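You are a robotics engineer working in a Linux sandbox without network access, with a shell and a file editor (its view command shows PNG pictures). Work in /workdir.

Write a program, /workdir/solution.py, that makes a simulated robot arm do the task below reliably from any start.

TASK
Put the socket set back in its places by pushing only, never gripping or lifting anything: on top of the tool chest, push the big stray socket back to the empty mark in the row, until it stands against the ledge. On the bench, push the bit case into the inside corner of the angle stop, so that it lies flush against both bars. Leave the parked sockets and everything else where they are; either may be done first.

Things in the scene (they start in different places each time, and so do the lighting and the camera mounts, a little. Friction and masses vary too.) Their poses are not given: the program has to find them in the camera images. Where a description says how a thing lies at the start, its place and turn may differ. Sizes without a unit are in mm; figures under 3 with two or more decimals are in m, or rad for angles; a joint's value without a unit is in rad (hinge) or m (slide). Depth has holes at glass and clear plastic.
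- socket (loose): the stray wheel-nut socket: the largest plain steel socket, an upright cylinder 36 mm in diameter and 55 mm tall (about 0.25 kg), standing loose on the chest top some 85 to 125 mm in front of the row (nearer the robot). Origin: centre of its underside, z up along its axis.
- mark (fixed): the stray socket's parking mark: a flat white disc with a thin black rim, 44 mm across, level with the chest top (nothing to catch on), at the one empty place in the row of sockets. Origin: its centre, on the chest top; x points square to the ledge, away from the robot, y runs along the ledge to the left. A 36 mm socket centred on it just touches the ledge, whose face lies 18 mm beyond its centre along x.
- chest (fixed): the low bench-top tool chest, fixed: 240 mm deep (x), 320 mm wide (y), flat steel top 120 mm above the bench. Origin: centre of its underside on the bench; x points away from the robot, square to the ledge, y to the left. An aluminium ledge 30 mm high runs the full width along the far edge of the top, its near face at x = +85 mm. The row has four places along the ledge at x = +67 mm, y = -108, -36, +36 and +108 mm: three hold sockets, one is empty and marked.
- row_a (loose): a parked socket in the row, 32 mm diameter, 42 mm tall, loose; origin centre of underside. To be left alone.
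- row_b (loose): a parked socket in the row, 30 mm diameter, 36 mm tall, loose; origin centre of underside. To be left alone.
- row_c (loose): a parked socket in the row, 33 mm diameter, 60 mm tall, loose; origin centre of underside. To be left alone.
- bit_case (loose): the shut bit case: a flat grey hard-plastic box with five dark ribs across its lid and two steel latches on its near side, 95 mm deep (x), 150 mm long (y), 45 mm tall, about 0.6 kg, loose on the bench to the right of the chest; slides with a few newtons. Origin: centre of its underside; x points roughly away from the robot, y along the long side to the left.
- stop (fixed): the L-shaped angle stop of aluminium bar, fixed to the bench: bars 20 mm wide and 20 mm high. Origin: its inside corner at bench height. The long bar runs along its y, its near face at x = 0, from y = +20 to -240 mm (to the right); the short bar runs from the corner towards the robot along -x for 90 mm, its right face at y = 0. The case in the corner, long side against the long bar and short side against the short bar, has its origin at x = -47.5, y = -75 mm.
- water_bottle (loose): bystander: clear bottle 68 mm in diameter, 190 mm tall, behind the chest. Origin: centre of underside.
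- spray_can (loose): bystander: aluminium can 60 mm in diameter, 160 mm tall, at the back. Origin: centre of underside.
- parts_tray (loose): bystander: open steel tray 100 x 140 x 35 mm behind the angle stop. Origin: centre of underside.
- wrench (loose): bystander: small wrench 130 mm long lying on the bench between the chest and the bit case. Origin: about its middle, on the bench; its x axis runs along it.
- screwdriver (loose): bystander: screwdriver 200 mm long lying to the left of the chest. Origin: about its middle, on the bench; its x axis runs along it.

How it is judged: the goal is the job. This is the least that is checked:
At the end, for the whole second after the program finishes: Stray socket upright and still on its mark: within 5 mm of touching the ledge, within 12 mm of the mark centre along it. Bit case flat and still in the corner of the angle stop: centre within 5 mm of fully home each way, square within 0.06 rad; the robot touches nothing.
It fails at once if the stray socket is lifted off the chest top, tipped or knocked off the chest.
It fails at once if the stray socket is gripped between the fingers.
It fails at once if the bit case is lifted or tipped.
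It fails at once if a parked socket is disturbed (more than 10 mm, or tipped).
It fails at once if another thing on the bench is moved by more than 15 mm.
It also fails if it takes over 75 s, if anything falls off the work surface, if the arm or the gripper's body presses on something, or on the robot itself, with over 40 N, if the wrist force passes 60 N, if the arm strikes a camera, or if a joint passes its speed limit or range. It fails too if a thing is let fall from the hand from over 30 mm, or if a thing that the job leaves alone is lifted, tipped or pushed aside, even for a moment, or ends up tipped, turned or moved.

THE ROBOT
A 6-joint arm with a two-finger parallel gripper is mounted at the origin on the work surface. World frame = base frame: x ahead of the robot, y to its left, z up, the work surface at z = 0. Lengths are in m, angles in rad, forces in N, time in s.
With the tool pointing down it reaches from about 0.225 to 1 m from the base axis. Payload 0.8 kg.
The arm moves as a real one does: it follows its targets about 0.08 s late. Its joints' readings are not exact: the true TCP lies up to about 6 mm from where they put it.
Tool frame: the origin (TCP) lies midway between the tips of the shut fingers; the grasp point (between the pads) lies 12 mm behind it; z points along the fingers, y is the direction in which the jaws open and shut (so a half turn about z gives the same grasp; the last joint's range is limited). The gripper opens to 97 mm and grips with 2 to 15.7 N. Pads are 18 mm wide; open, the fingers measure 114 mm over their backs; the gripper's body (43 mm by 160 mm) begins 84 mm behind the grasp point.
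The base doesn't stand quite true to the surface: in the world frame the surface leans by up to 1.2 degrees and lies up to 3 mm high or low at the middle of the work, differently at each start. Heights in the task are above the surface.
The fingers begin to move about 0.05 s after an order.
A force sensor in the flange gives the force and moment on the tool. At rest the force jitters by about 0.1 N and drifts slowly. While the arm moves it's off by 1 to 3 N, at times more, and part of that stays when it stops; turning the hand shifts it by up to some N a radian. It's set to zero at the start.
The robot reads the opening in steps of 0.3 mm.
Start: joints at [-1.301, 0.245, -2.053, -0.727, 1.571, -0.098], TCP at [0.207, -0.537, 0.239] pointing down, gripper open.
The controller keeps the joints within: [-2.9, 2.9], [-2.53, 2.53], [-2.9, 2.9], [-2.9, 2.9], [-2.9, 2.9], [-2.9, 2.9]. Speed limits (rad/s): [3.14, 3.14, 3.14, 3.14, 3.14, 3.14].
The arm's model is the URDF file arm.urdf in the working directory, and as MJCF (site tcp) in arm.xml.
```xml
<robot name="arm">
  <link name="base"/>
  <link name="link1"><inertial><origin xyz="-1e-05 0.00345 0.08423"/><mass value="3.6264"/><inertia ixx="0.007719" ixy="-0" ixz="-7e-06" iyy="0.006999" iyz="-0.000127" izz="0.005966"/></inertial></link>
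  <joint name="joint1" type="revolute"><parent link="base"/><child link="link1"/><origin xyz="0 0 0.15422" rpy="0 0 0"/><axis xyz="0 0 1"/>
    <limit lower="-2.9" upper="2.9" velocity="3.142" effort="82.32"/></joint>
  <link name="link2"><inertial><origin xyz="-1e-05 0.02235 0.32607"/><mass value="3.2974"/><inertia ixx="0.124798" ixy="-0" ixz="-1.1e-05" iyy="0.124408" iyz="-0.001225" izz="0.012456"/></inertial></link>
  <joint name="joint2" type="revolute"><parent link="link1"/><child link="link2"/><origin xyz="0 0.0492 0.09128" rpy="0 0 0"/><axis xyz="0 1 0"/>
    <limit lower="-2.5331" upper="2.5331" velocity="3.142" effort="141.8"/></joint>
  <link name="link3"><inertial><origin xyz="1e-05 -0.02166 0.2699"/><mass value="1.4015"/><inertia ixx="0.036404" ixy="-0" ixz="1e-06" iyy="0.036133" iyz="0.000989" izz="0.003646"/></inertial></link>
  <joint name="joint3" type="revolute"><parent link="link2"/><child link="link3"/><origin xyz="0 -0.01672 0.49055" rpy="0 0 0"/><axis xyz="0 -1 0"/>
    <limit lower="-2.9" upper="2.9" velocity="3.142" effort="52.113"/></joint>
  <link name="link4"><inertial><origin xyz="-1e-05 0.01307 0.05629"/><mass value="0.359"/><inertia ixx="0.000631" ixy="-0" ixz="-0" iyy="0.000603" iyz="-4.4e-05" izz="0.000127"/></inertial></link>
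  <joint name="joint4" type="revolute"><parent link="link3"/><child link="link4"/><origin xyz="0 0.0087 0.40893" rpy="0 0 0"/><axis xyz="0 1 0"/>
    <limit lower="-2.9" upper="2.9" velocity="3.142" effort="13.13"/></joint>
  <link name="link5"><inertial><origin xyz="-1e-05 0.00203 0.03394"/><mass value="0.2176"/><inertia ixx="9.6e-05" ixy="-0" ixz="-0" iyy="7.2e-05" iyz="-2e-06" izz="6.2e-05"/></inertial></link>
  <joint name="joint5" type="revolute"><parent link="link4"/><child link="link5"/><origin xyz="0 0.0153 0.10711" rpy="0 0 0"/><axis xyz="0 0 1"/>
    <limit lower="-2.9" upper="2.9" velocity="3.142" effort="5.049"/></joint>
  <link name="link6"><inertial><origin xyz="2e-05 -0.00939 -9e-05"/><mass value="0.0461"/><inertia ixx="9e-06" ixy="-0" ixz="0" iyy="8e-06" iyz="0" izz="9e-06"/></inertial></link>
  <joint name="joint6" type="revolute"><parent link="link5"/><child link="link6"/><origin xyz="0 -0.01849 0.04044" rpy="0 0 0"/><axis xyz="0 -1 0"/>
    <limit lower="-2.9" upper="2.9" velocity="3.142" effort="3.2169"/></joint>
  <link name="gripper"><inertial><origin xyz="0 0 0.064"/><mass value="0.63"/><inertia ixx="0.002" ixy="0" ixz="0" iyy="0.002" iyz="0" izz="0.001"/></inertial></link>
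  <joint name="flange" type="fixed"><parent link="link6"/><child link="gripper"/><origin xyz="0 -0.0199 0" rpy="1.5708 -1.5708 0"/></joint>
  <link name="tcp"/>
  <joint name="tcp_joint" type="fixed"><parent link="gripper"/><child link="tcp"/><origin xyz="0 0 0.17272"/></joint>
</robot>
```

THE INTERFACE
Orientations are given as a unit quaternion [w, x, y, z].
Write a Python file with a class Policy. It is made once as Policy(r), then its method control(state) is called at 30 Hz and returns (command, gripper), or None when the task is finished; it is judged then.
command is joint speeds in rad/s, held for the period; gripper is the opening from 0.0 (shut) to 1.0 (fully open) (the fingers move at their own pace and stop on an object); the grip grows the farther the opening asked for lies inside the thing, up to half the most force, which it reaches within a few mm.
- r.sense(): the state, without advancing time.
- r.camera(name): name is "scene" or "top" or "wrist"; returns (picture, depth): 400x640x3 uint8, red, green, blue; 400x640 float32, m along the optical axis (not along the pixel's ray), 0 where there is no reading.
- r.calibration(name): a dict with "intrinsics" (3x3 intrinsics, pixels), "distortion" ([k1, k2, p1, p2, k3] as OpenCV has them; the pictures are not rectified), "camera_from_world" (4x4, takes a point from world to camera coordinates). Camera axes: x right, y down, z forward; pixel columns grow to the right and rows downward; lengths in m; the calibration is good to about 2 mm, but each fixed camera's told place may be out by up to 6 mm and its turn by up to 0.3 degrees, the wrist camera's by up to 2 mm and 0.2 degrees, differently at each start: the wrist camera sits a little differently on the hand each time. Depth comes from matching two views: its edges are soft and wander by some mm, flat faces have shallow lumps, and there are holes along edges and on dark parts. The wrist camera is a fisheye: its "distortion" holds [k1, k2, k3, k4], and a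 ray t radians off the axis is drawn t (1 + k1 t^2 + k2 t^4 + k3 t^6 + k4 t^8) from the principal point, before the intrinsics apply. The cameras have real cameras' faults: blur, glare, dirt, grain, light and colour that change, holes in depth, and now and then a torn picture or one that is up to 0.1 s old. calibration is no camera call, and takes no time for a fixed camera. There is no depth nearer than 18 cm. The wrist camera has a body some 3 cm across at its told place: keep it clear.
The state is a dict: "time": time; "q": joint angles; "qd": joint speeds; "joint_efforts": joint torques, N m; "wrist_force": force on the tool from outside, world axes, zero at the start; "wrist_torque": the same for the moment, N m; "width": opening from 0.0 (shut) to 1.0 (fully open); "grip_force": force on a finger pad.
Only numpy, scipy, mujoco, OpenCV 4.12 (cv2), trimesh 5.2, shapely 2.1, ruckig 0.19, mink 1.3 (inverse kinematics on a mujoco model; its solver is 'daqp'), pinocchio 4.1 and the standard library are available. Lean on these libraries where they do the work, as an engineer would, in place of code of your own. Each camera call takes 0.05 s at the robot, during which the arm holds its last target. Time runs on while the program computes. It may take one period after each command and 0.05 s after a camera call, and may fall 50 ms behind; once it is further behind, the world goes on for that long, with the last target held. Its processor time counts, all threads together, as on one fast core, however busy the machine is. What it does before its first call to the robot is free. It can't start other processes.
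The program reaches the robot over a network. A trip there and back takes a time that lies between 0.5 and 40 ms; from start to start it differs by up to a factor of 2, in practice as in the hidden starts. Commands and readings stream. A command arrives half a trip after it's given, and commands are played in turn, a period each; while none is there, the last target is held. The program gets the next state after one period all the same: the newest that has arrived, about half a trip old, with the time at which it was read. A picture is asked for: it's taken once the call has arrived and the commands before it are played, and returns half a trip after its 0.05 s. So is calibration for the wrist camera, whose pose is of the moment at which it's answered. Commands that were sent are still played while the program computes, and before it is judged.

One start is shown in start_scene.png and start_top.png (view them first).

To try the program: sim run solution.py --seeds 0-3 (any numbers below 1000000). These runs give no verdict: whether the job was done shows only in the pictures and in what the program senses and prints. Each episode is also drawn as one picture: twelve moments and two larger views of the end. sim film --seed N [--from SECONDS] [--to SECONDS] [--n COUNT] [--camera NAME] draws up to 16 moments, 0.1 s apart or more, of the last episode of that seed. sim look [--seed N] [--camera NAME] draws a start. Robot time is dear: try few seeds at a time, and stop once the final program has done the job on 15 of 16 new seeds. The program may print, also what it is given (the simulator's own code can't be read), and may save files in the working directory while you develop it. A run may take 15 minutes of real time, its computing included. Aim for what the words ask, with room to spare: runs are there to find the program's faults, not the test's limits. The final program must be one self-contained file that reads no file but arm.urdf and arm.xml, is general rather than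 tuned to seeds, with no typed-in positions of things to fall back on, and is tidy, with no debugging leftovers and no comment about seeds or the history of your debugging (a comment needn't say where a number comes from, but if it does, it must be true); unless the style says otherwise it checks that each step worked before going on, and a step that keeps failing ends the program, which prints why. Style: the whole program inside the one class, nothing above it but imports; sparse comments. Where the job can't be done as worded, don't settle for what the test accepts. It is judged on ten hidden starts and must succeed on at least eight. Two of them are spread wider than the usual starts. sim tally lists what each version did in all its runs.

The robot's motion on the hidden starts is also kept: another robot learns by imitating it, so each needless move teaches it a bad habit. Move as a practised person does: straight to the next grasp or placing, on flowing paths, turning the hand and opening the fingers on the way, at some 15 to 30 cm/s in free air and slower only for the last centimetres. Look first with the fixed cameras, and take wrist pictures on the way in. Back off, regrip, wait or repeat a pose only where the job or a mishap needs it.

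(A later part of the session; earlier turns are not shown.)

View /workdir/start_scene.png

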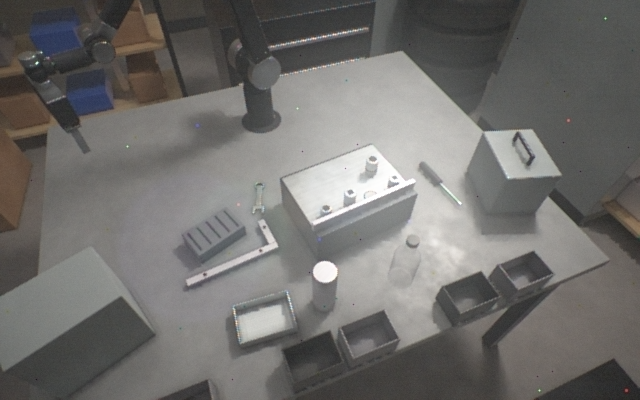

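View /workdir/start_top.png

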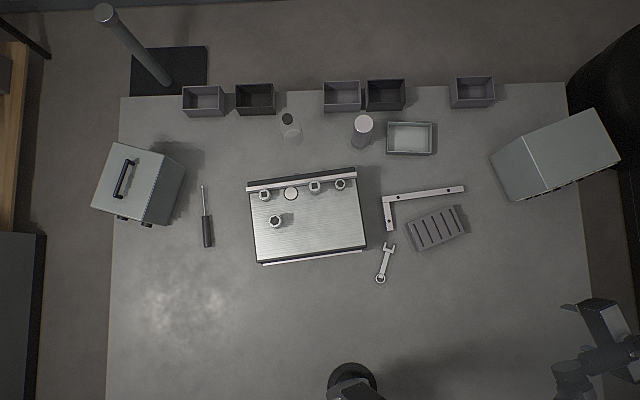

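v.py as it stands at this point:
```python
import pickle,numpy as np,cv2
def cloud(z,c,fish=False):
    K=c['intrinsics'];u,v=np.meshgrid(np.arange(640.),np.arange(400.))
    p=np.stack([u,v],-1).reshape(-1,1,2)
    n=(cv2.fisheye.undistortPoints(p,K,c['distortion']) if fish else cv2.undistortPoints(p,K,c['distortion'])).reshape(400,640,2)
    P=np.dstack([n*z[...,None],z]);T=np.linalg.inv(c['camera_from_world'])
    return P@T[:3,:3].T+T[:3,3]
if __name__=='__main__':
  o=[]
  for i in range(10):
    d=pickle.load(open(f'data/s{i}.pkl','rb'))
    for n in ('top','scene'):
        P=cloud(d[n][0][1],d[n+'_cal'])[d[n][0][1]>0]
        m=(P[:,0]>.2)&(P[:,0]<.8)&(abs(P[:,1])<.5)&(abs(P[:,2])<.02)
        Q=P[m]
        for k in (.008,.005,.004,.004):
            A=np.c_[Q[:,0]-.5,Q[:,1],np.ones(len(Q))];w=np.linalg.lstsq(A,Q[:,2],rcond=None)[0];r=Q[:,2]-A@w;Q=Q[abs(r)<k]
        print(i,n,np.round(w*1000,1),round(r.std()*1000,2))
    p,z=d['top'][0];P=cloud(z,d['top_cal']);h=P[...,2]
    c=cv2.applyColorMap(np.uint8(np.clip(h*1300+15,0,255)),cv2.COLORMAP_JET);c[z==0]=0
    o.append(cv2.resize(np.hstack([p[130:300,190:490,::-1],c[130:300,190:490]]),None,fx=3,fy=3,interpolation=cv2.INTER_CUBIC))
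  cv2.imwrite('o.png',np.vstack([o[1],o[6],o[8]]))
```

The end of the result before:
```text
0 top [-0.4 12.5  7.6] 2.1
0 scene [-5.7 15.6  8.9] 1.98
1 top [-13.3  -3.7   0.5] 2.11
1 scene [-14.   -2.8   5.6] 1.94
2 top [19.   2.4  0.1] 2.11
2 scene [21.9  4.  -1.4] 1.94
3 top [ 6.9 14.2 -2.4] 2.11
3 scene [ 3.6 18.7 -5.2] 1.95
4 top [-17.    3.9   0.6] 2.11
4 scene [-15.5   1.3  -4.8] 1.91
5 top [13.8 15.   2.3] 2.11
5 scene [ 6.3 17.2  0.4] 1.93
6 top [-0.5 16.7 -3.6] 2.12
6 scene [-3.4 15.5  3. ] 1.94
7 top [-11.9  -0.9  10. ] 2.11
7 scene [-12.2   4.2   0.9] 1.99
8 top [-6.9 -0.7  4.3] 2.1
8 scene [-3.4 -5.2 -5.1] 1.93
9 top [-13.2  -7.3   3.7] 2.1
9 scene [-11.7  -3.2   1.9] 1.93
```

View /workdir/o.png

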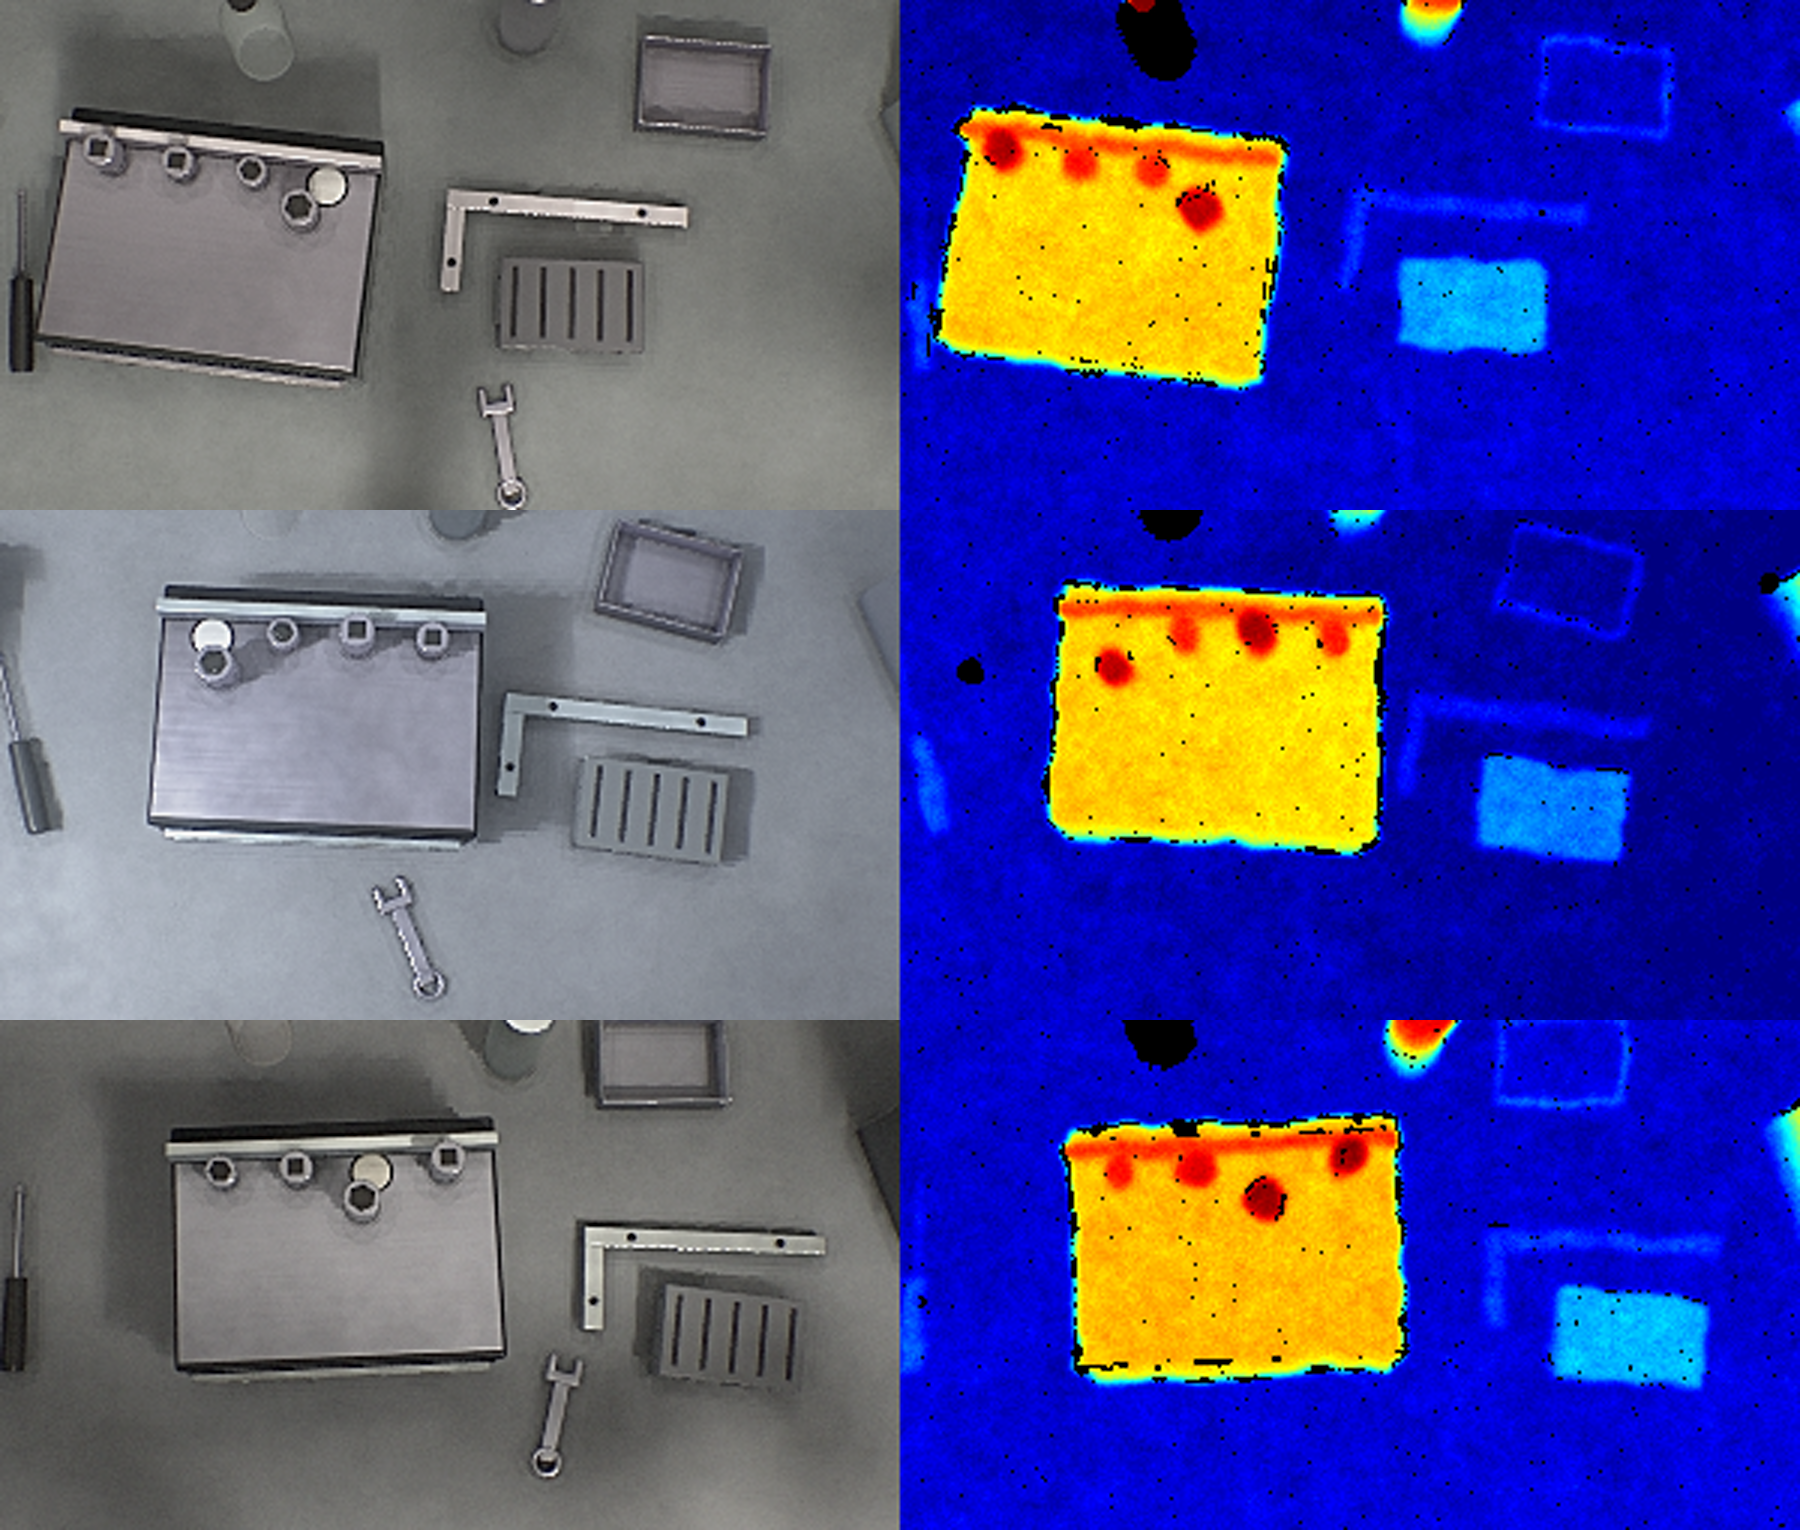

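```bash
cd /workdir; cat > base.py <<'E'
import cv2
import mujoco
import numpy as np
from scipy.optimize import least_squares
from scipy.spatial.transform import Rotation


class Policy:
    DT = 1 / 30
    # Outlines are lists of rectangles (x0, x1, y0, y1) in the thing's own frame.
    CHEST = dict(height=0.120, boxes=[(-0.120, 0.120, -0.160, 0.160)])
    CASE = dict(height=0.045, boxes=[(-0.0475, 0.0475, -0.075, 0.075)])
    STOP = dict(height=0.020, boxes=[(0.0, 0.020, -0.240, 0.020), (-0.090, 0.020, 0.0, 0.020)])
    ROW = np.array([(0.067, y) for y in (-0.108, -0.036, 0.036, 0.108)])
    SOCKET_R, SOCKET_H = 0.018, 0.055

    def __init__(self, r):
        self.r = r
        self.model = mujoco.MjModel.from_xml_path("arm.xml")
        self.data = mujoco.MjData(self.model)
        self.level = np.eye(4)
        self.lens = {}

    @staticmethod
    def rot(a):
        return np.array([[np.cos(a), -np.sin(a)], [np.sin(a), np.cos(a)]])

    def place(self, pose, p):
        return np.asarray(p) @ self.rot(pose[2]).T + pose[:2]

    def local(self, pose, p):
        return (np.asarray(p) - pose[:2]) @ self.rot(pose[2])

    @staticmethod
    def outside(shape, p):
        d = [np.maximum(np.maximum(x0 - p[..., 0], p[..., 0] - x1), np.maximum(y0 - p[..., 1], p[..., 1] - y1))
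             for x0, x1, y0, y1 in shape["boxes"]]
        return np.min(d, axis=0)

    def load_lens(self, name):
        c = self.r.calibration(name)
        K, D = np.array(c["intrinsics"]), np.array(c["distortion"], float)
        step = 2 if name == "wrist" else 1
        pixels = np.dstack(np.meshgrid(np.arange(0., 640, step), np.arange(0., 400, step)))
        undistort = cv2.fisheye.undistortPoints if name == "wrist" else cv2.undistortPoints
        xy = undistort(pixels.reshape(-1, 1, 2), K, D).reshape(pixels.shape)
        self.lens[name] = dict(K=K, D=D, step=step, fisheye=name == "wrist", pose=np.linalg.inv(c["camera_from_world"]),
                               rays=np.dstack([xy, np.ones(xy.shape[:2])]).astype(np.float32))

    def make_view(self, name, picture, depth, pose):
        lens = self.lens[name]
        pose = np.linalg.inv(self.level) @ pose
        depth = depth[::lens["step"], ::lens["step"]]
        rays = cv2.transform(lens["rays"], pose[:3, :3])
        points = rays * np.where(depth > 0, depth, np.nan)[..., None] + pose[:3, 3].astype(np.float32)
        return dict(lens=lens, pose=pose, points=points, grey=cv2.cvtColor(picture, cv2.COLOR_RGB2GRAY).astype(np.float32))

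    def project(self, view, xy, z):
        lens, pose = view["lens"], view["pose"]
        p = (np.concatenate([xy, np.full(xy.shape[:-1] + (1,), z)], -1) - pose[:3, 3]) @ pose[:3, :3]
        x, y = p[..., 0] / p[..., 2], p[..., 1] / p[..., 2]
        rr, D = x * x + y * y + 1e-12, lens["D"]
        if lens["fisheye"]:
            t = np.arctan(np.sqrt(rr))
            scale = t * np.polyval([*D[::-1], 1], t * t) / np.sqrt(rr)
        else:
            scale = np.polyval([D[4], D[1], D[0], 1], rr)
        return (np.stack([x * scale, y * scale], -1) * np.diag(lens["K"])[:2] + lens["K"][:2, 2]).astype(np.float32)

    def heights(self, view, xy, z):
        uv = self.project(view, xy, z) / view["lens"]["step"]
        return cv2.remap(np.ascontiguousarray(view["points"][..., 2]), uv, None, cv2.INTER_NEAREST, borderValue=np.nan)

    @staticmethod
    def grid(x0, x1, y0, y1, step):
        return np.dstack(np.meshgrid(np.arange(x0, x1 + step / 2, step), np.arange(y0, y1 + step / 2, step), indexing="ij"))

    def bench_plane(self, view):
        p = view["points"][::3, ::3].reshape(-1, 3)
        p = p[(p[:, 0] > 0.15) & (p[:, 0] < 0.85) & (abs(p[:, 1]) < 0.5) & (abs(p[:, 2]) < 0.03)]
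        A, keep = np.c_[p[:, :2], np.ones(len(p))], np.ones(len(p), bool)
        for band in (0.012, 0.007, 0.005, 0.005):
            plane = np.linalg.lstsq(A[keep], p[keep, 2], rcond=None)[0]
            keep = abs(A @ plane - p[:, 2]) < band
        return plane

    def search(self, view, shape):
        step, H = 0.005, shape["height"]
        cells = self.grid(0.1, 1.05, -0.8, 0.7, step)
        h = self.heights(view, cells, H)
        top = np.float32(abs(h - H) < 0.006 + 0.12 * H)
        half = np.abs(shape["boxes"]).max() * 1.25 // step * step + 0.02
        patch = self.grid(-half, half, -half, half, step)
        best = (-1, None)
        for yaw in np.arange(-0.72, 0.73, 0.06):
            d = self.outside(shape, patch @ self.rot(yaw))
            inner, ring = d < 0, (d > 0.004) & (d < 0.016)
            _, score, _, (j, i) = cv2.minMaxLoc(cv2.filter2D(top, -1, inner / inner.sum() - ring / ring.sum(), borderType=cv2.BORDER_CONSTANT))
            if score > best[0]:
                best = (score, np.r_[cells[i, j], yaw])
        return best

    def refine(self, view, shape, pose, floor=0.0, reach=0.012):
        H, eye = shape["height"], view["pose"][:3, 3]
        p = view["points"].reshape(-1, 3)
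        p = p[(abs(p[:, 0] - pose[0]) < 0.28) & (abs(p[:, 1] - pose[1]) < 0.28) & (p[:, 2] < floor + H + 0.012)]
        slope = (p[:, :2] - eye[:2]) / (p[:, 2:] - eye[2])
        hits = np.stack([eye[:2] + slope * (floor + z - eye[2]) for z in (H, H / 2)])
        near = np.flatnonzero(abs(self.outside(shape, self.local(pose, hits)).min(0)) < reach)
        near = near[::len(near) // 2000 + 1]
        hits, seen = hits[:, near], np.clip(4 * (p[near, 2] - floor) / H - 2, -1, 1)
        def misfit(x):
            return np.tanh(-self.outside(shape, self.local(x, hits)).min(0) / 0.003) - seen
        fit = least_squares(misfit, pose, x_scale=[0.002, 0.002, 0.02], loss="soft_l1", f_scale=0.5, ftol=1e-3, max_nfev=12)
        return fit.x, np.mean(abs(fit.fun) < 1)
E
cat > off.py <<'E'
import pickle,numpy as np,cv2,time
from base import Policy
np.set_printoptions(precision=1,suppress=True,linewidth=200)
class R:
    def __init__(s,d): s.d=d
    def calibration(s,n): return s.d[n+'_cal']
for i in range(10):
    d=pickle.load(open(f'data/s{i}.pkl','rb'));P=Policy(R(d))
    for n in('top','scene'):
        P.load_lens(n);P.level=np.eye(4)
        v=P.make_view(n,*d[n][0],P.lens[n]['pose']);pl=P.bench_plane(v)
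        v['points'][...,2]-=v['points'][...,:2]@pl[:2]+pl[2]; v['pose'][2,3]-=pl[2]+.5*pl[0]
        t=time.process_time();o=[]
        for sh in (P.CHEST,P.STOP,P.CASE):
            s,p=P.search(v,sh);p2,q=P.refine(v,sh,p);p2,q=P.refine(v,sh,p2);o.append(p2)
            print(round(s,2),p2*1000,round(q,2),end=' | ')
        print('rel',P.local(o[1],o[2][:2])*1000,round(o[2][2]-o[1][2],3),round(time.process_time()-t,2))
E
python off.py
```

```text
0.85 [ 533.5   83.9 -113.4] 0.92 | 0.78 [ 652.  -149.    38.3] 0.96 | 0.88 [ 563.6 -276.2  156.6] 0.97 | rel [ -93.2 -123.7] 0.118 0.24
0.78 [ 532.1   83.3 -114.7] 0.97 | 0.93 [ 644.4 -149.5   31.1] 0.98 | 0.96 [ 557.1 -279.   144.3] 1.0 | rel [ -91.2 -126.7] 0.113 0.26
0.84 [ 519.9  244.2 -102. ] 0.93 | 0.82 [576.9 -12.8 -72.6] 0.95 | 0.92 [ 470.7 -124.5  -15.4] 0.98 | rel [ -97.8 -119.1] 0.057 0.25
0.74 [523.  244.6 -95.3] 0.96 | 0.92 [571.9 -11.1 -48.7] 0.98 | 0.96 [ 471.1 -123.5  -26.5] 0.99 | rel [ -95.2 -117.2] 0.022 0.23
0.82 [553.9 243.7  15.1] 0.92 | 0.81 [582.3 -64.7  49.5] 0.95 | 0.88 [ 488.9 -207.6  271.9] 0.97 | rel [-100.3 -138.2] 0.222 0.23
0.79 [560.5 247.1  25.6] 0.96 | 0.87 [586.1 -64.   49.7] 0.98 | 0.95 [ 492.7 -202.9  255.6] 0.99 | rel [-100.2 -134.1] 0.206 0.25
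0.85 [461.4  81.8 -95.6] 0.93 | 0.78 [ 516.4 -232.3  -93.4] 0.97 | 0.92 [ 400.9 -330.6   87.9] 0.98 | rel [-105.8 -108.6] 0.181 0.25
0.78 [458.5  85.8 -90.4] 0.98 | 0.87 [ 507.3 -225.3  -95. ] 0.98 | 0.92 [ 392.  -324.8   69.3] 0.99 | rel [-105.3 -110. ] 0.164 0.26
0.86 [509.5 107.2 107.6] 0.9 | 0.77 [ 545.6 -184.6  105.4] 0.95 | 0.93 [ 465.4 -332.9  254.2] 0.99 | rel [ -95.4 -139. ] 0.149 0.25
0.76 [519.3 100.5 113.5] 0.95 | 0.9 [ 550.2 -196.   114. ] 0.98 | 0.96 [ 468.8 -341.4  240.9] 0.99 | rel [ -97.4 -135.2] 0.127 0.26
0.84 [581.5 233.3 -58.4] 0.95 | 0.76 [ 587.4 -166.7   -0.6] 0.96 | 0.92 [ 491.1 -301.1 -147. ] 0.98 | rel [ -96.3 -134.5] -0.146 0.25
0.81 [587.2 237.5 -64.7] 0.96 | 0.89 [ 583.8 -164.3    8.9] 0.98 | 0.94 [ 487.4 -296.3 -165. ] 0.99 | rel [ -97.5 -131.1] -0.174 0.23
0.84 [552.5 120.2 -51.5] 0.91 | 0.85 [ 568.3  -94.3 -139.7] 0.95 | 0.92 [ 460.  -221.6 -155.6] 0.98 | rel [ -89.5 -141.1] -0.016 0.23
0.8 [559.1 116.5 -43.7] 0.97 | 0.9 [ 568.5  -96.4 -106.8] 0.97 | 0.94 [ 464.8 -225.8 -165.4] 0.98 | rel [ -89.3 -139.8] -0.059 0.25
0.8 [634.1 189.  -34.6] 0.93 | 0.8 [ 605.  -177.5   -5.5] 0.96 | 0.89 [ 509.6 -304.6  190.1] 0.98 | rel [ -94.7 -127.7] 0.196 0.25
0.78 [643.  192.9 -26.9] 0.97 | 0.89 [ 609.2 -178.6  -13.3] 0.98 | 0.94 [ 513.2 -303.7  160.1] 0.98 | rel [ -94.3 -126.4] 0.173 0.25
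0.83 [534.7  92.8  73.7] 0.92 | 0.75 [ 554.9 -189.6   -7. ] 0.94 | 0.92 [ 461.3 -317.1  -62.1] 0.98 | rel [ -92.7 -128.1] -0.055 0.24
0.8 [545.5  95.1  69.1] 0.97 | 0.89 [ 564.2 -188.7  -27.2] 0.98 | 0.96 [ 466.9 -319.2  -96.5] 0.98 | rel [ -93.7 -133.1] -0.069 0.23
0.82 [600.4 182.5  60. ] 0.97 | 0.88 [ 579.4  -69.9 -102.7] 0.96 | 0.94 [ 468.1 -175.2   57.8] 0.98 | rel [ -99.9 -116.2] 0.161 0.23
0.81 [597.  181.4  62.9] 0.97 | 0.84 [571.7 -68.9 -96.4] 0.97 | 0.93 [ 459.3 -174.5   75.7] 0.98 | rel [-101.6 -116. ] 0.172 0.23
```

```bash
cd /workdir; cat > t.py <<'E'
import pickle,numpy as np,mujoco
np.set_printoptions(precision=4,suppress=True,linewidth=200)
m=mujoco.MjModel.from_xml_path('arm.xml');D=mujoco.MjData(m)
for i in range(5):
    d=pickle.load(open(f'data/s{i}.pkl','rb'))
    D.qpos[:]=d['state']['q'];mujoco.mj_kinematics(m,D)
    T=np.eye(4);T[:3,:3]=D.site_xmat[0].reshape(3,3);T[:3,3]=D.site_xpos[0]
    if i==0:print(T)
    print((np.linalg.inv(T)@np.linalg.inv(d['wrist_cal']['camera_from_world']))[:3])
E
python t.py
cat > ex1.py <<'E'
import sys;sys.path.insert(0,'/workdir')
exec(open('/workdir/base.py').read())
import pickle,time
Base=Policy
class Policy(Base):
    def __init__(s,r):
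        Base.__init__(s,r)
        s.st=r.sense();s.q=np.array(s.st['q']);s.grip=1.;s.log=[];s.pics=[]
        s.g=s.job()
    def fk(s,q):
        s.data.qpos[:]=q;mujoco.mj_kinematics(s.model,s.data);mujoco.mj_comPos(s.model,s.data)
        T=np.eye(4);T[:3,:3]=s.data.site_xmat[0].reshape(3,3);T[:3,3]=s.data.site_xpos[0];return T
    def ik(s,p):
        R=Rotation.from_euler('ZYY',[p[3],-p[4],np.pi]).as_matrix()
        q=s.q.copy();J=np.zeros((6,6))
        for _ in range(4):
            T=s.fk(q);mujoco.mj_jacSite(s.model,s.data,J[:3],J[3:],0)
            q+=np.linalg.solve(J,np.r_[p[:3]-T[:3,3],Rotation.from_matrix(R@T[:3,:3].T).as_rotvec()])
        return q
    def go(s,p,T,picat=()):
        p=np.array(p,float);p0=s.p.copy();n=int(T*30)
        for i in range(1,n+1):
            u=i/n;u=u**3*(10-15*u+6*u*u);s.p=p0+(p-p0)*u
            if i in picat: s.pic('mv%d'%i)
            yield s.ik(s.p)
    def wait(s,n):
        for _ in range(n): yield s.q
    def pic(s,tag,n='wrist'):
        a=s.r.sense();im=s.r.camera(n);b=s.r.sense();c=s.r.calibration(n);e=s.r.sense()
        s.pics.append(dict(tag=tag,n=n,im=im,a=a,b=b,e=e,cal=c,q=s.q.copy()))
        print(tag,a['time'],b['time'],e['time'])
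    def job(s):
        s.load_lens('top');v=s.make_view('top',*s.r.camera('top'),s.lens['top']['pose']);pl=s.bench_plane(v)
        v['points'][...,2]-=v['points'][...,:2]@pl[:2]+pl[2]
        chest,stop,case=[s.refine(v,sh,s.search(v,sh)[1])[0] for sh in (s.CHEST,s.STOP,s.CASE)]
        T=s.fk(s.q);s.p=np.r_[T[:3,3],np.arctan2(-T[1,0],-T[0,0]),0]
        yield from s.go([*s.place(case,[-.10,0]),.13,stop[2],0],2.,picat=(25,35,45))
        yield from s.wait(10);s.pic('case')
        s.grip=0
        yield from s.go([*s.place(case,[-.10,0]),.26,stop[2],0],1.)
        yield from s.go([*s.place(chest,[-.08,0]),.26,chest[2],0],1.5)
        yield from s.wait(10);s.pic('chest')
        yield from s.go([*s.place(chest,[-.08,0]),.21,chest[2],0.25],1.)
        yield from s.wait(10);s.pic('chest2')
        yield from s.go([.5,.03,.6,0,0],2.)
        yield from s.go([.62,.03,.85,0,1.4],3.)
        yield from s.wait(10);s.pic('top1','top');s.pic('sc1','scene')
        yield from s.go([.88,-.1,.72,1.1,0.6],3.)
        yield from s.wait(10);s.pic('top2','top');s.pic('sc2','scene')
        yield from s.go([.88,-.1,.72,-.45,0.6],3.)
        yield from s.wait(10);s.pic('top3','top');s.pic('sc3','scene')
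        pickle.dump((s.log,s.pics,chest,stop,case,pl),open('/workdir/data/ex1.pkl','wb'))
    def control(s,st):
        s.st=st;q=next(s.g,None)
        if q is None:return None
        c=(q-s.q)*30;s.q=q.copy();s.log.append((st,q.copy()));return c,s.grip
E
```

```text
[[ 0.3596 -0.9331 -0.0005  0.2066]
 [-0.9331 -0.3596  0.002  -0.536 ]
 [-0.002  -0.0002 -1.      0.2377]
 [ 0.      0.      0.      1.    ]]
[[-0.0002 -0.9699 -0.2436  0.0661]
 [ 1.     -0.     -0.0009  0.0225]
 [ 0.0009 -0.2436  0.9699 -0.1524]]
[[-0.0002 -0.9699 -0.2436  0.0661]
 [ 1.      0.     -0.0009  0.0225]
 [ 0.0009 -0.2436  0.9699 -0.1524]]
[[-0.0002 -0.9699 -0.2436  0.0661]
 [ 1.     -0.     -0.0009  0.0225]
 [ 0.0009 -0.2436  0.9699 -0.1524]]
[[-0.0002 -0.9699 -0.2436  0.0661]
 [ 1.      0.     -0.0009  0.0225]
 [ 0.0009 -0.2436  0.9699 -0.1524]]
[[-0.0002 -0.9699 -0.2436  0.0661]
 [ 1.      0.     -0.0009  0.0225]
 [ 0.0009 -0.2436  0.9699 -0.1524]]
```

```bash
cd /workdir; sed -i "s/'ZYY'/'ZYX'/; s/np.arctan2(-T\[1,0\],-T\[0,0\])/np.arctan2(T[1,0],T[0,0])/; s/\[.62,.03,.85,0,1.4\]/[.62,.03,.85,0,1.2]/" ex1.py; sim run ex1.py --seeds 0-0; ls pics
```

```text
seed 0: stopped at 16.41 s: joint 3 passed its speed limit (16.41 s, 0.19 s of it while the program computed)
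  peaks (forces smoothed over 0.04 s; joint_speed as a share of its limit): {'wrist_N': 25.49, 'joint_speed': 1.1}
  printed:
    mv25 1.0417 1.0917 1.0917
    mv35 1.425 1.475 1.475
    mv45 1.8083 1.8583 1.8667
    case 2.7333 2.7833 2.7833
    chest 5.6167 5.6667 5.6667
    chest2 7.0 7.05 7.05
    top1 12.3833 12.4333 12.4333
    sc1 12.4333 12.4833 12.4833
    top2 15.8167 15.8667 15.8667
    sc2 15.8667 15.9167 15.9167
seed 0 drawn, picture: /workdir/pics/film_11_0.png
1 run
film_11_0.png
```

View /workdir/pics/film_11_0.png

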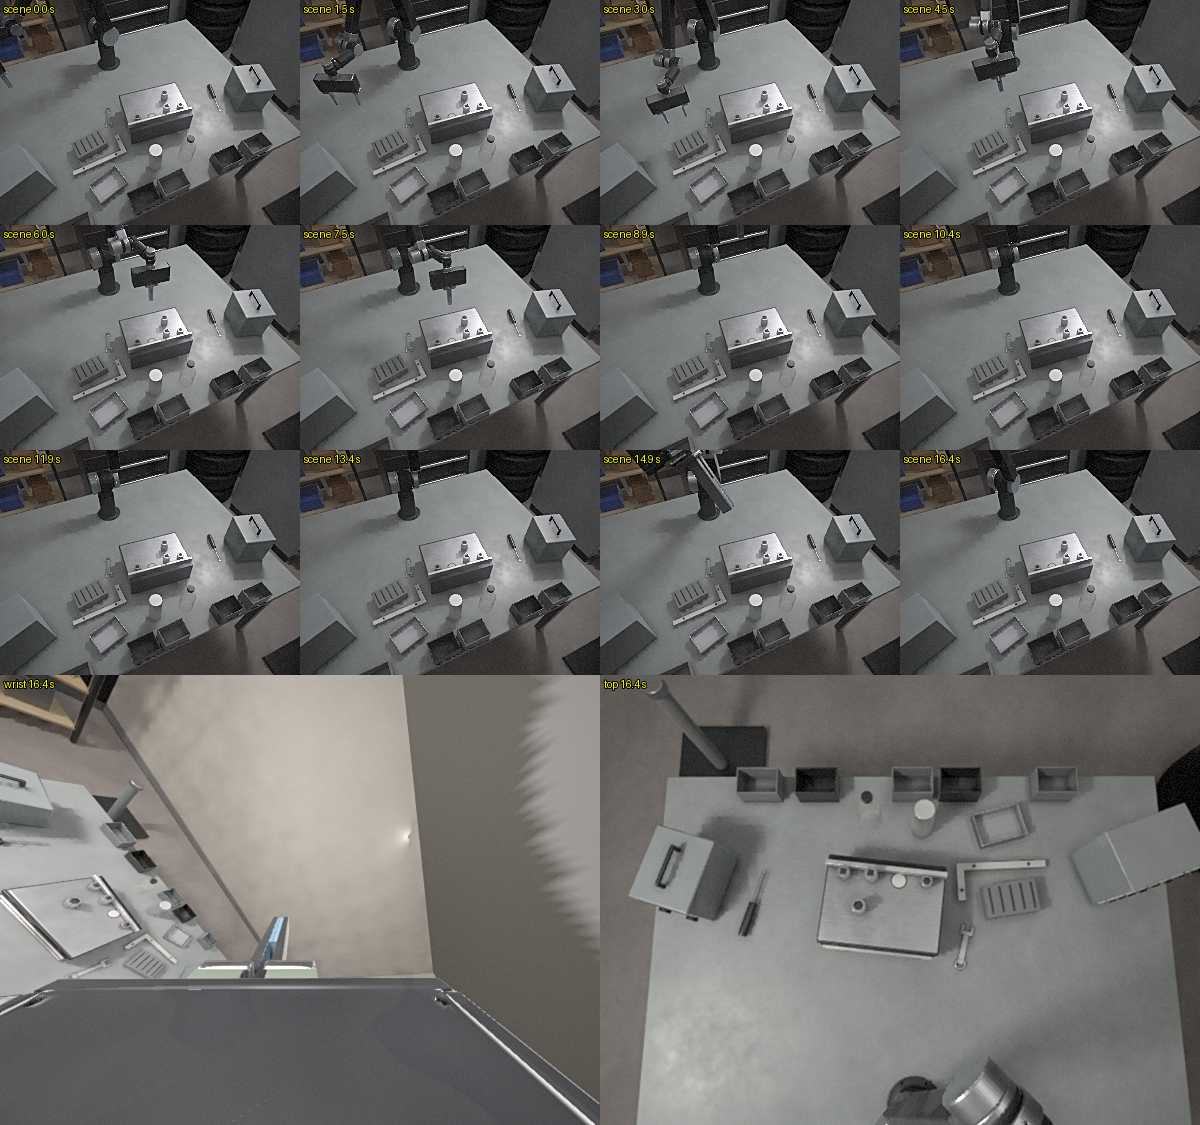

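```bash
cd /workdir; sed -i "s/\[.88,-.1,.72,1.1,0.6\]/[.7,-.1,.5,1.1,0]/; s/\[.88,-.1,.72,-.45,0.6\]/[.7,-.1,.5,-.45,0]/" ex1.py; sim run ex1.py --seeds 0-0 | head -3
cat > v2.py <<'E'
import pickle,numpy as np,cv2
log,pics,*_=pickle.load(open('data/ex1.pkl','rb'))
D={p['tag']:p['im'][0][...,::-1] for p in pics}
def dep(t):
    z=[p for p in pics if p['tag']==t][0]['im'][1]
    c=cv2.applyColorMap(np.uint8((z*2000)%256),cv2.COLORMAP_JET);c[z==0]=0;return c
cv2.imwrite('o.png',np.vstack([np.hstack([D['case'],D['chest'],D['chest2']]),np.hstack([dep('case'),dep('chest'),dep('chest2')]),np.hstack([D['top1'],D['sc2'],D['sc3']])]))
E
python v2.py
```

View /workdir/o.png

```text
seed 0: ran (20.66 s, 0.19 s of it while the program computed)
  peaks (forces smoothed over 0.04 s; joint_speed as a share of its limit): {'wrist_N': 1.79, 'joint_speed': 0.43}
  printed:
```

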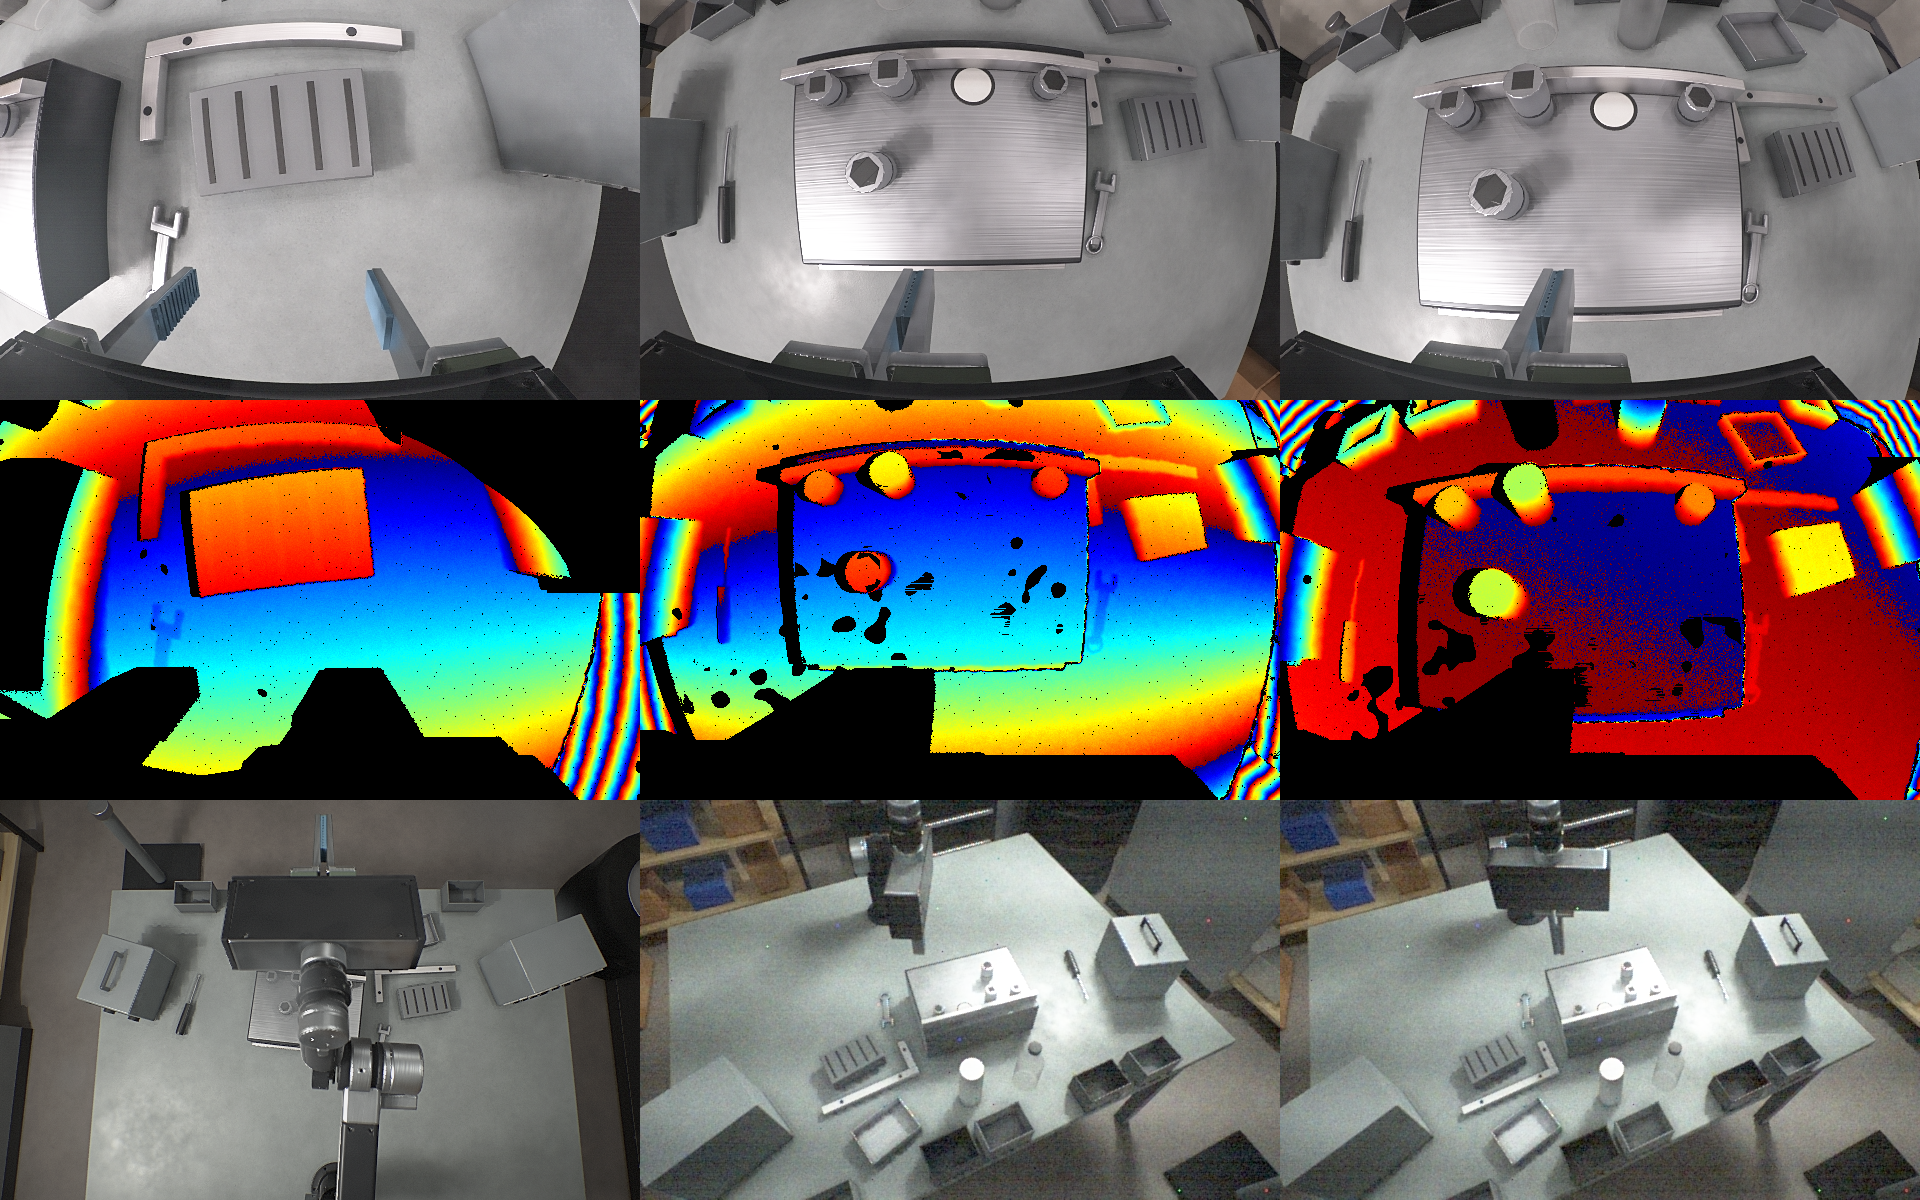

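```bash
cd /workdir; cat > v3.py <<'E'
import pickle,numpy as np,cv2
exec(open('ex1.py').read())
np.set_printoptions(precision=2,suppress=True,linewidth=200)
log,pics,chest,stop,case,pl=pickle.load(open('data/ex1.pkl','rb'))
d=pickle.load(open('data/s0.pkl','rb'))
class R:
    def calibration(s,n): return d[n+'_cal']
    def sense(s): return d['state']
P=Policy(R());P.load_lens('wrist')
M=np.linalg.inv(P.fk(d['state']['q']))@P.lens['wrist']['pose']
for p in pics:
    if p['n']!='wrist':continue
    C=np.linalg.inv(p['cal']['camera_from_world'])
    print(p['tag'],[ (P.fk(q)@M-C)[:3,3]*1000 for q in (p['a']['q'],p['b']['q'],p['q'])])
    for nm,T in (('a',P.fk(p['a']['q'])@M),('b',P.fk(p['b']['q'])@M)):
        v=P.make_view('wrist',*p['im'],T);w=P.bench_plane(v);v['points'][...,2]-=v['points'][...,:2]@w[:2]+w[2]
        t=time.process_time()
        print('   ',nm,w[:2]*1000,round((w@[.5,-.2,1])*1000,1),[P.refine(v,sh,P.refine(v,sh,x)[0])[0]*1000 for sh,x in((P.CASE,case),(P.STOP,stop),(P.CHEST,chest))],time.process_time()-t)
for st,q in log[:130:4]: print(round(st['time'],2),(P.fk(q)-P.fk(st['q']))[:3,3]*1000,st['wrist_force'],st['width'])
D={p['tag']:p['im'][0][...,::-1] for p in pics}
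z=lambda a:cv2.resize(a,(600,600),interpolation=cv2.INTER_CUBIC)
cv2.imwrite('o.png',np.hstack([z(D['chest'][250:370,210:330]),z(D['top1'][0:90,280:370]),z(D['sc2'][100:170,230:300])]))
E
python v3.py
```

View /workdir/o.png

```text
mv25 [array([-13.05, -11.15,   2.91]), array([ 0.,  0., -0.]), array([ 8.41,  7.19, -6.16])]
    a [-1.54 25.22] -0.4 [array([ 559.59, -274.08,  159.79]), array([ 646.13, -143.64,   38.67]), array([ 621.53,   96.72, -695.39])] 0.018543439999999967
    b [-1.85 23.72] -4.1 [array([ 560.03, -251.46,  208.33]), array([ 640.44, -117.08,   85.69]), array([ 609.23,  120.49, -695.62])] 0.01639493000000014
mv35 [array([-14.2 , -13.47,   5.07]), array([-0.,  0., -0.]), array([ 8.76,  8.36, -8.67])]
    a [-4.33 24.71] -1.7 [array([ 558.82, -274.53,  152.17]), array([ 645.92, -145.24,   35.42]), array([545.28,  85.93, -77.28])] 0.022165659999999976
    b [-6.19 25.28] -7.1 [array([ 563.03, -252.43,  207.33]), array([ 643.09, -118.63,   88.93]), array([533.12, 102.39, -91.14])] 0.021834360000000164
mv45 [array([ -9.81, -11.82,   5.02]), array([-1.06, -1.32,  0.65]), array([ 4.97,  3.55, -5.17])]
    a [-8.1  23.86] -2.7 [array([ 558.54, -276.13,  153.16]), array([ 645.18, -146.19,   40.03]), array([520.52,  83.38, -80.32])] 0.02368902999999989
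    b [-10.81  25.31] -7.1 [array([ 563.31, -262.3 ,  189.34]), array([ 645.13, -129.23,   76.3 ]), array([509.5 ,  94.1 , -33.29])] 0.02539214000000012
case [array([-0.01,  0.01, -0.02]), array([-0.,  0., -0.]), array([-0.25,  0.08, -0.89])]
    a [-10.13  22.76] -3.1 [array([ 558.51, -276.61,  147.2 ]), array([ 645.11, -146.6 ,   38.1 ]), array([500.8 ,  84.27, -61.58])] 0.02969158000000016
    b [-10.1   22.74] -3.1 [array([ 558.61, -276.75,  146.85]), array([ 645.19, -146.54,   37.71]), array([500.82,  84.26, -61.58])] 0.02954415999999993
chest [array([-0.11, -0.  ,  0.05]), array([-0.,  0., -0.]), array([ 0.14, -0.26, -0.85])]
    a [-12.05  14.55] -5.0 [array([ 558.27, -277.95,  151.45]), array([ 644.18, -147.51,   42.55]), array([ 527.96,   84.67, -117.06])] 0.022356660000000028
    b [-12.11  14.55] -5.1 [array([ 558.34, -277.95,  151.45]), array([ 644.26, -147.51,   42.52]), array([ 528.03,   84.64, -116.6 ])] 0.02403021999999999
chest2 [array([ 0.15, -0.04,  0.16]), array([-0.,  0., -0.]), array([-0.72,  0.03, -0.93])]
    a [-11.78  13.1 ] -5.0 [array([ 558.59, -277.84,  153.09]), array([ 645.  , -147.82,   38.13]), array([ 524.99,   84.89, -103.55])] 0.02188181
    b [-12.17  13.02] -5.1 [array([ 558.37, -277.8 ,  153.27]), array([ 644.73, -147.78,   38.25]), array([ 525.23,   84.81, -109.47])] 0.017893079999999895
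0.0 [ 0.01  0.01 -0.  ] [0. 0. 0.] 0.9986743993371995
0.38 [ 1.24  1.52 -0.75] [-0.31  0.36  0.63] 0.9986743993371995
0.51 [ 5.71  7.38 -3.73] [-0.86  0.24 -0.48] 0.9986743993371995
0.64 [10.45 12.93 -5.71] [-1.11  0.81  0.64] 0.9986743993371995
0.78 [15.48 16.21 -6.39] [-2.75  0.05  0.97] 0.9986743993371995
0.91 [20.02 20.46 -8.76] [-1.9 -1.1 -1.1] 0.9986743993371995
1.04 [ 23.67  24.02 -11.89] [-1.87  0.65  0.7 ] 0.9986743993371995
1.23 [ 24.99  26.37 -16.39] [-2.83 -0.75  0.38] 0.9986743993371995
1.36 [ 25.96  26.96 -16.63] [-3.71  2.36 -1.61] 0.9986743993371995
1.54 [ 20.27  20.46 -13.03] [-5.68 -0.49 -0.31] 0.9986743993371995
1.68 [ 20.77  22.48 -14.67] [-5.16 -2.23 -0.05] 0.9986743993371995
1.81 [ 16.72  16.99 -11.59] [-5.55 -0.88 -1.1 ] 0.9986743993371995
2.0 [13.4   9.65 -6.48] [-5.92 -2.58  0.27] 0.9986743993371995
2.13 [ 7.92  5.26 -3.21] [-6.   -2.08  0.31] 0.9986743993371995
2.27 [ 2.51  1.67 -1.16] [-6.16 -2.28  0.45] 0.9986743993371995
2.4 [-0.04  0.08 -0.49] [-6.08 -2.49 -0.56] 0.9986743993371995
2.53 [-0.37  0.19 -0.65] [-6.55 -2.79 -0.1 ] 0.9986743993371995
2.67 [-0.45  0.26 -0.72] [-6.06 -2.75 -0.33] 0.9986743993371995
2.85 [-0.52  0.32  0.34] [-6.2 -2.9 -0.4] 0.9956296603148301
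2.98 [-0.53  0.33 10.5 ] [-5.69 -2.95 -0.38] 0.8342584921292461
3.12 [ 0.61 -0.56 24.01] [-5.31 -2.54 -1.51] 0.6333057166528583
3.25 [ 0.19 -0.23 29.86] [-5.61 -2.99 -0.16] 0.42930820215410104
3.38 [-0.31  0.15 28.48] [-6.05 -2.78 -1.19] 0.22226594863297428
3.52 [-0.86  0.57 20.05] [-5.19 -1.99 -1.05] 0.03349212924606462
3.65 [-1.25  0.88  8.6 ] [-6.39 -2.47 -0.47] 0.006089478044739022
3.78 [-1.    0.73  1.2 ] [-5.75 -3.13  0.1 ] 0.006089478044739022
3.92 [-0.69  4.77  0.47] [-5.91 -2.91 -0.97] 0.006089478044739022
4.05 [-3.05 18.14 -2.48] [-5.47 -3.55 -0.06] 0.006089478044739022
4.18 [-2.88 31.53 -2.23] [-5.4  -5.15 -0.21] 0.006089478044739022
4.32 [-3.22 43.93 -2.12] [-5.6  -3.2   0.01] 0.006089478044739022
4.45 [-3.58 51.93 -2.32] [-4.76 -1.89 -1.53] 0.006089478044739022
4.58 [-3.68 53.69 -2.59] [-4.97 -3.06 -0.58] 0.006089478044739022
4.72 [-3.53 48.88 -2.85] [-6.18 -3.27 -0.  ] 0.006089478044739022
```

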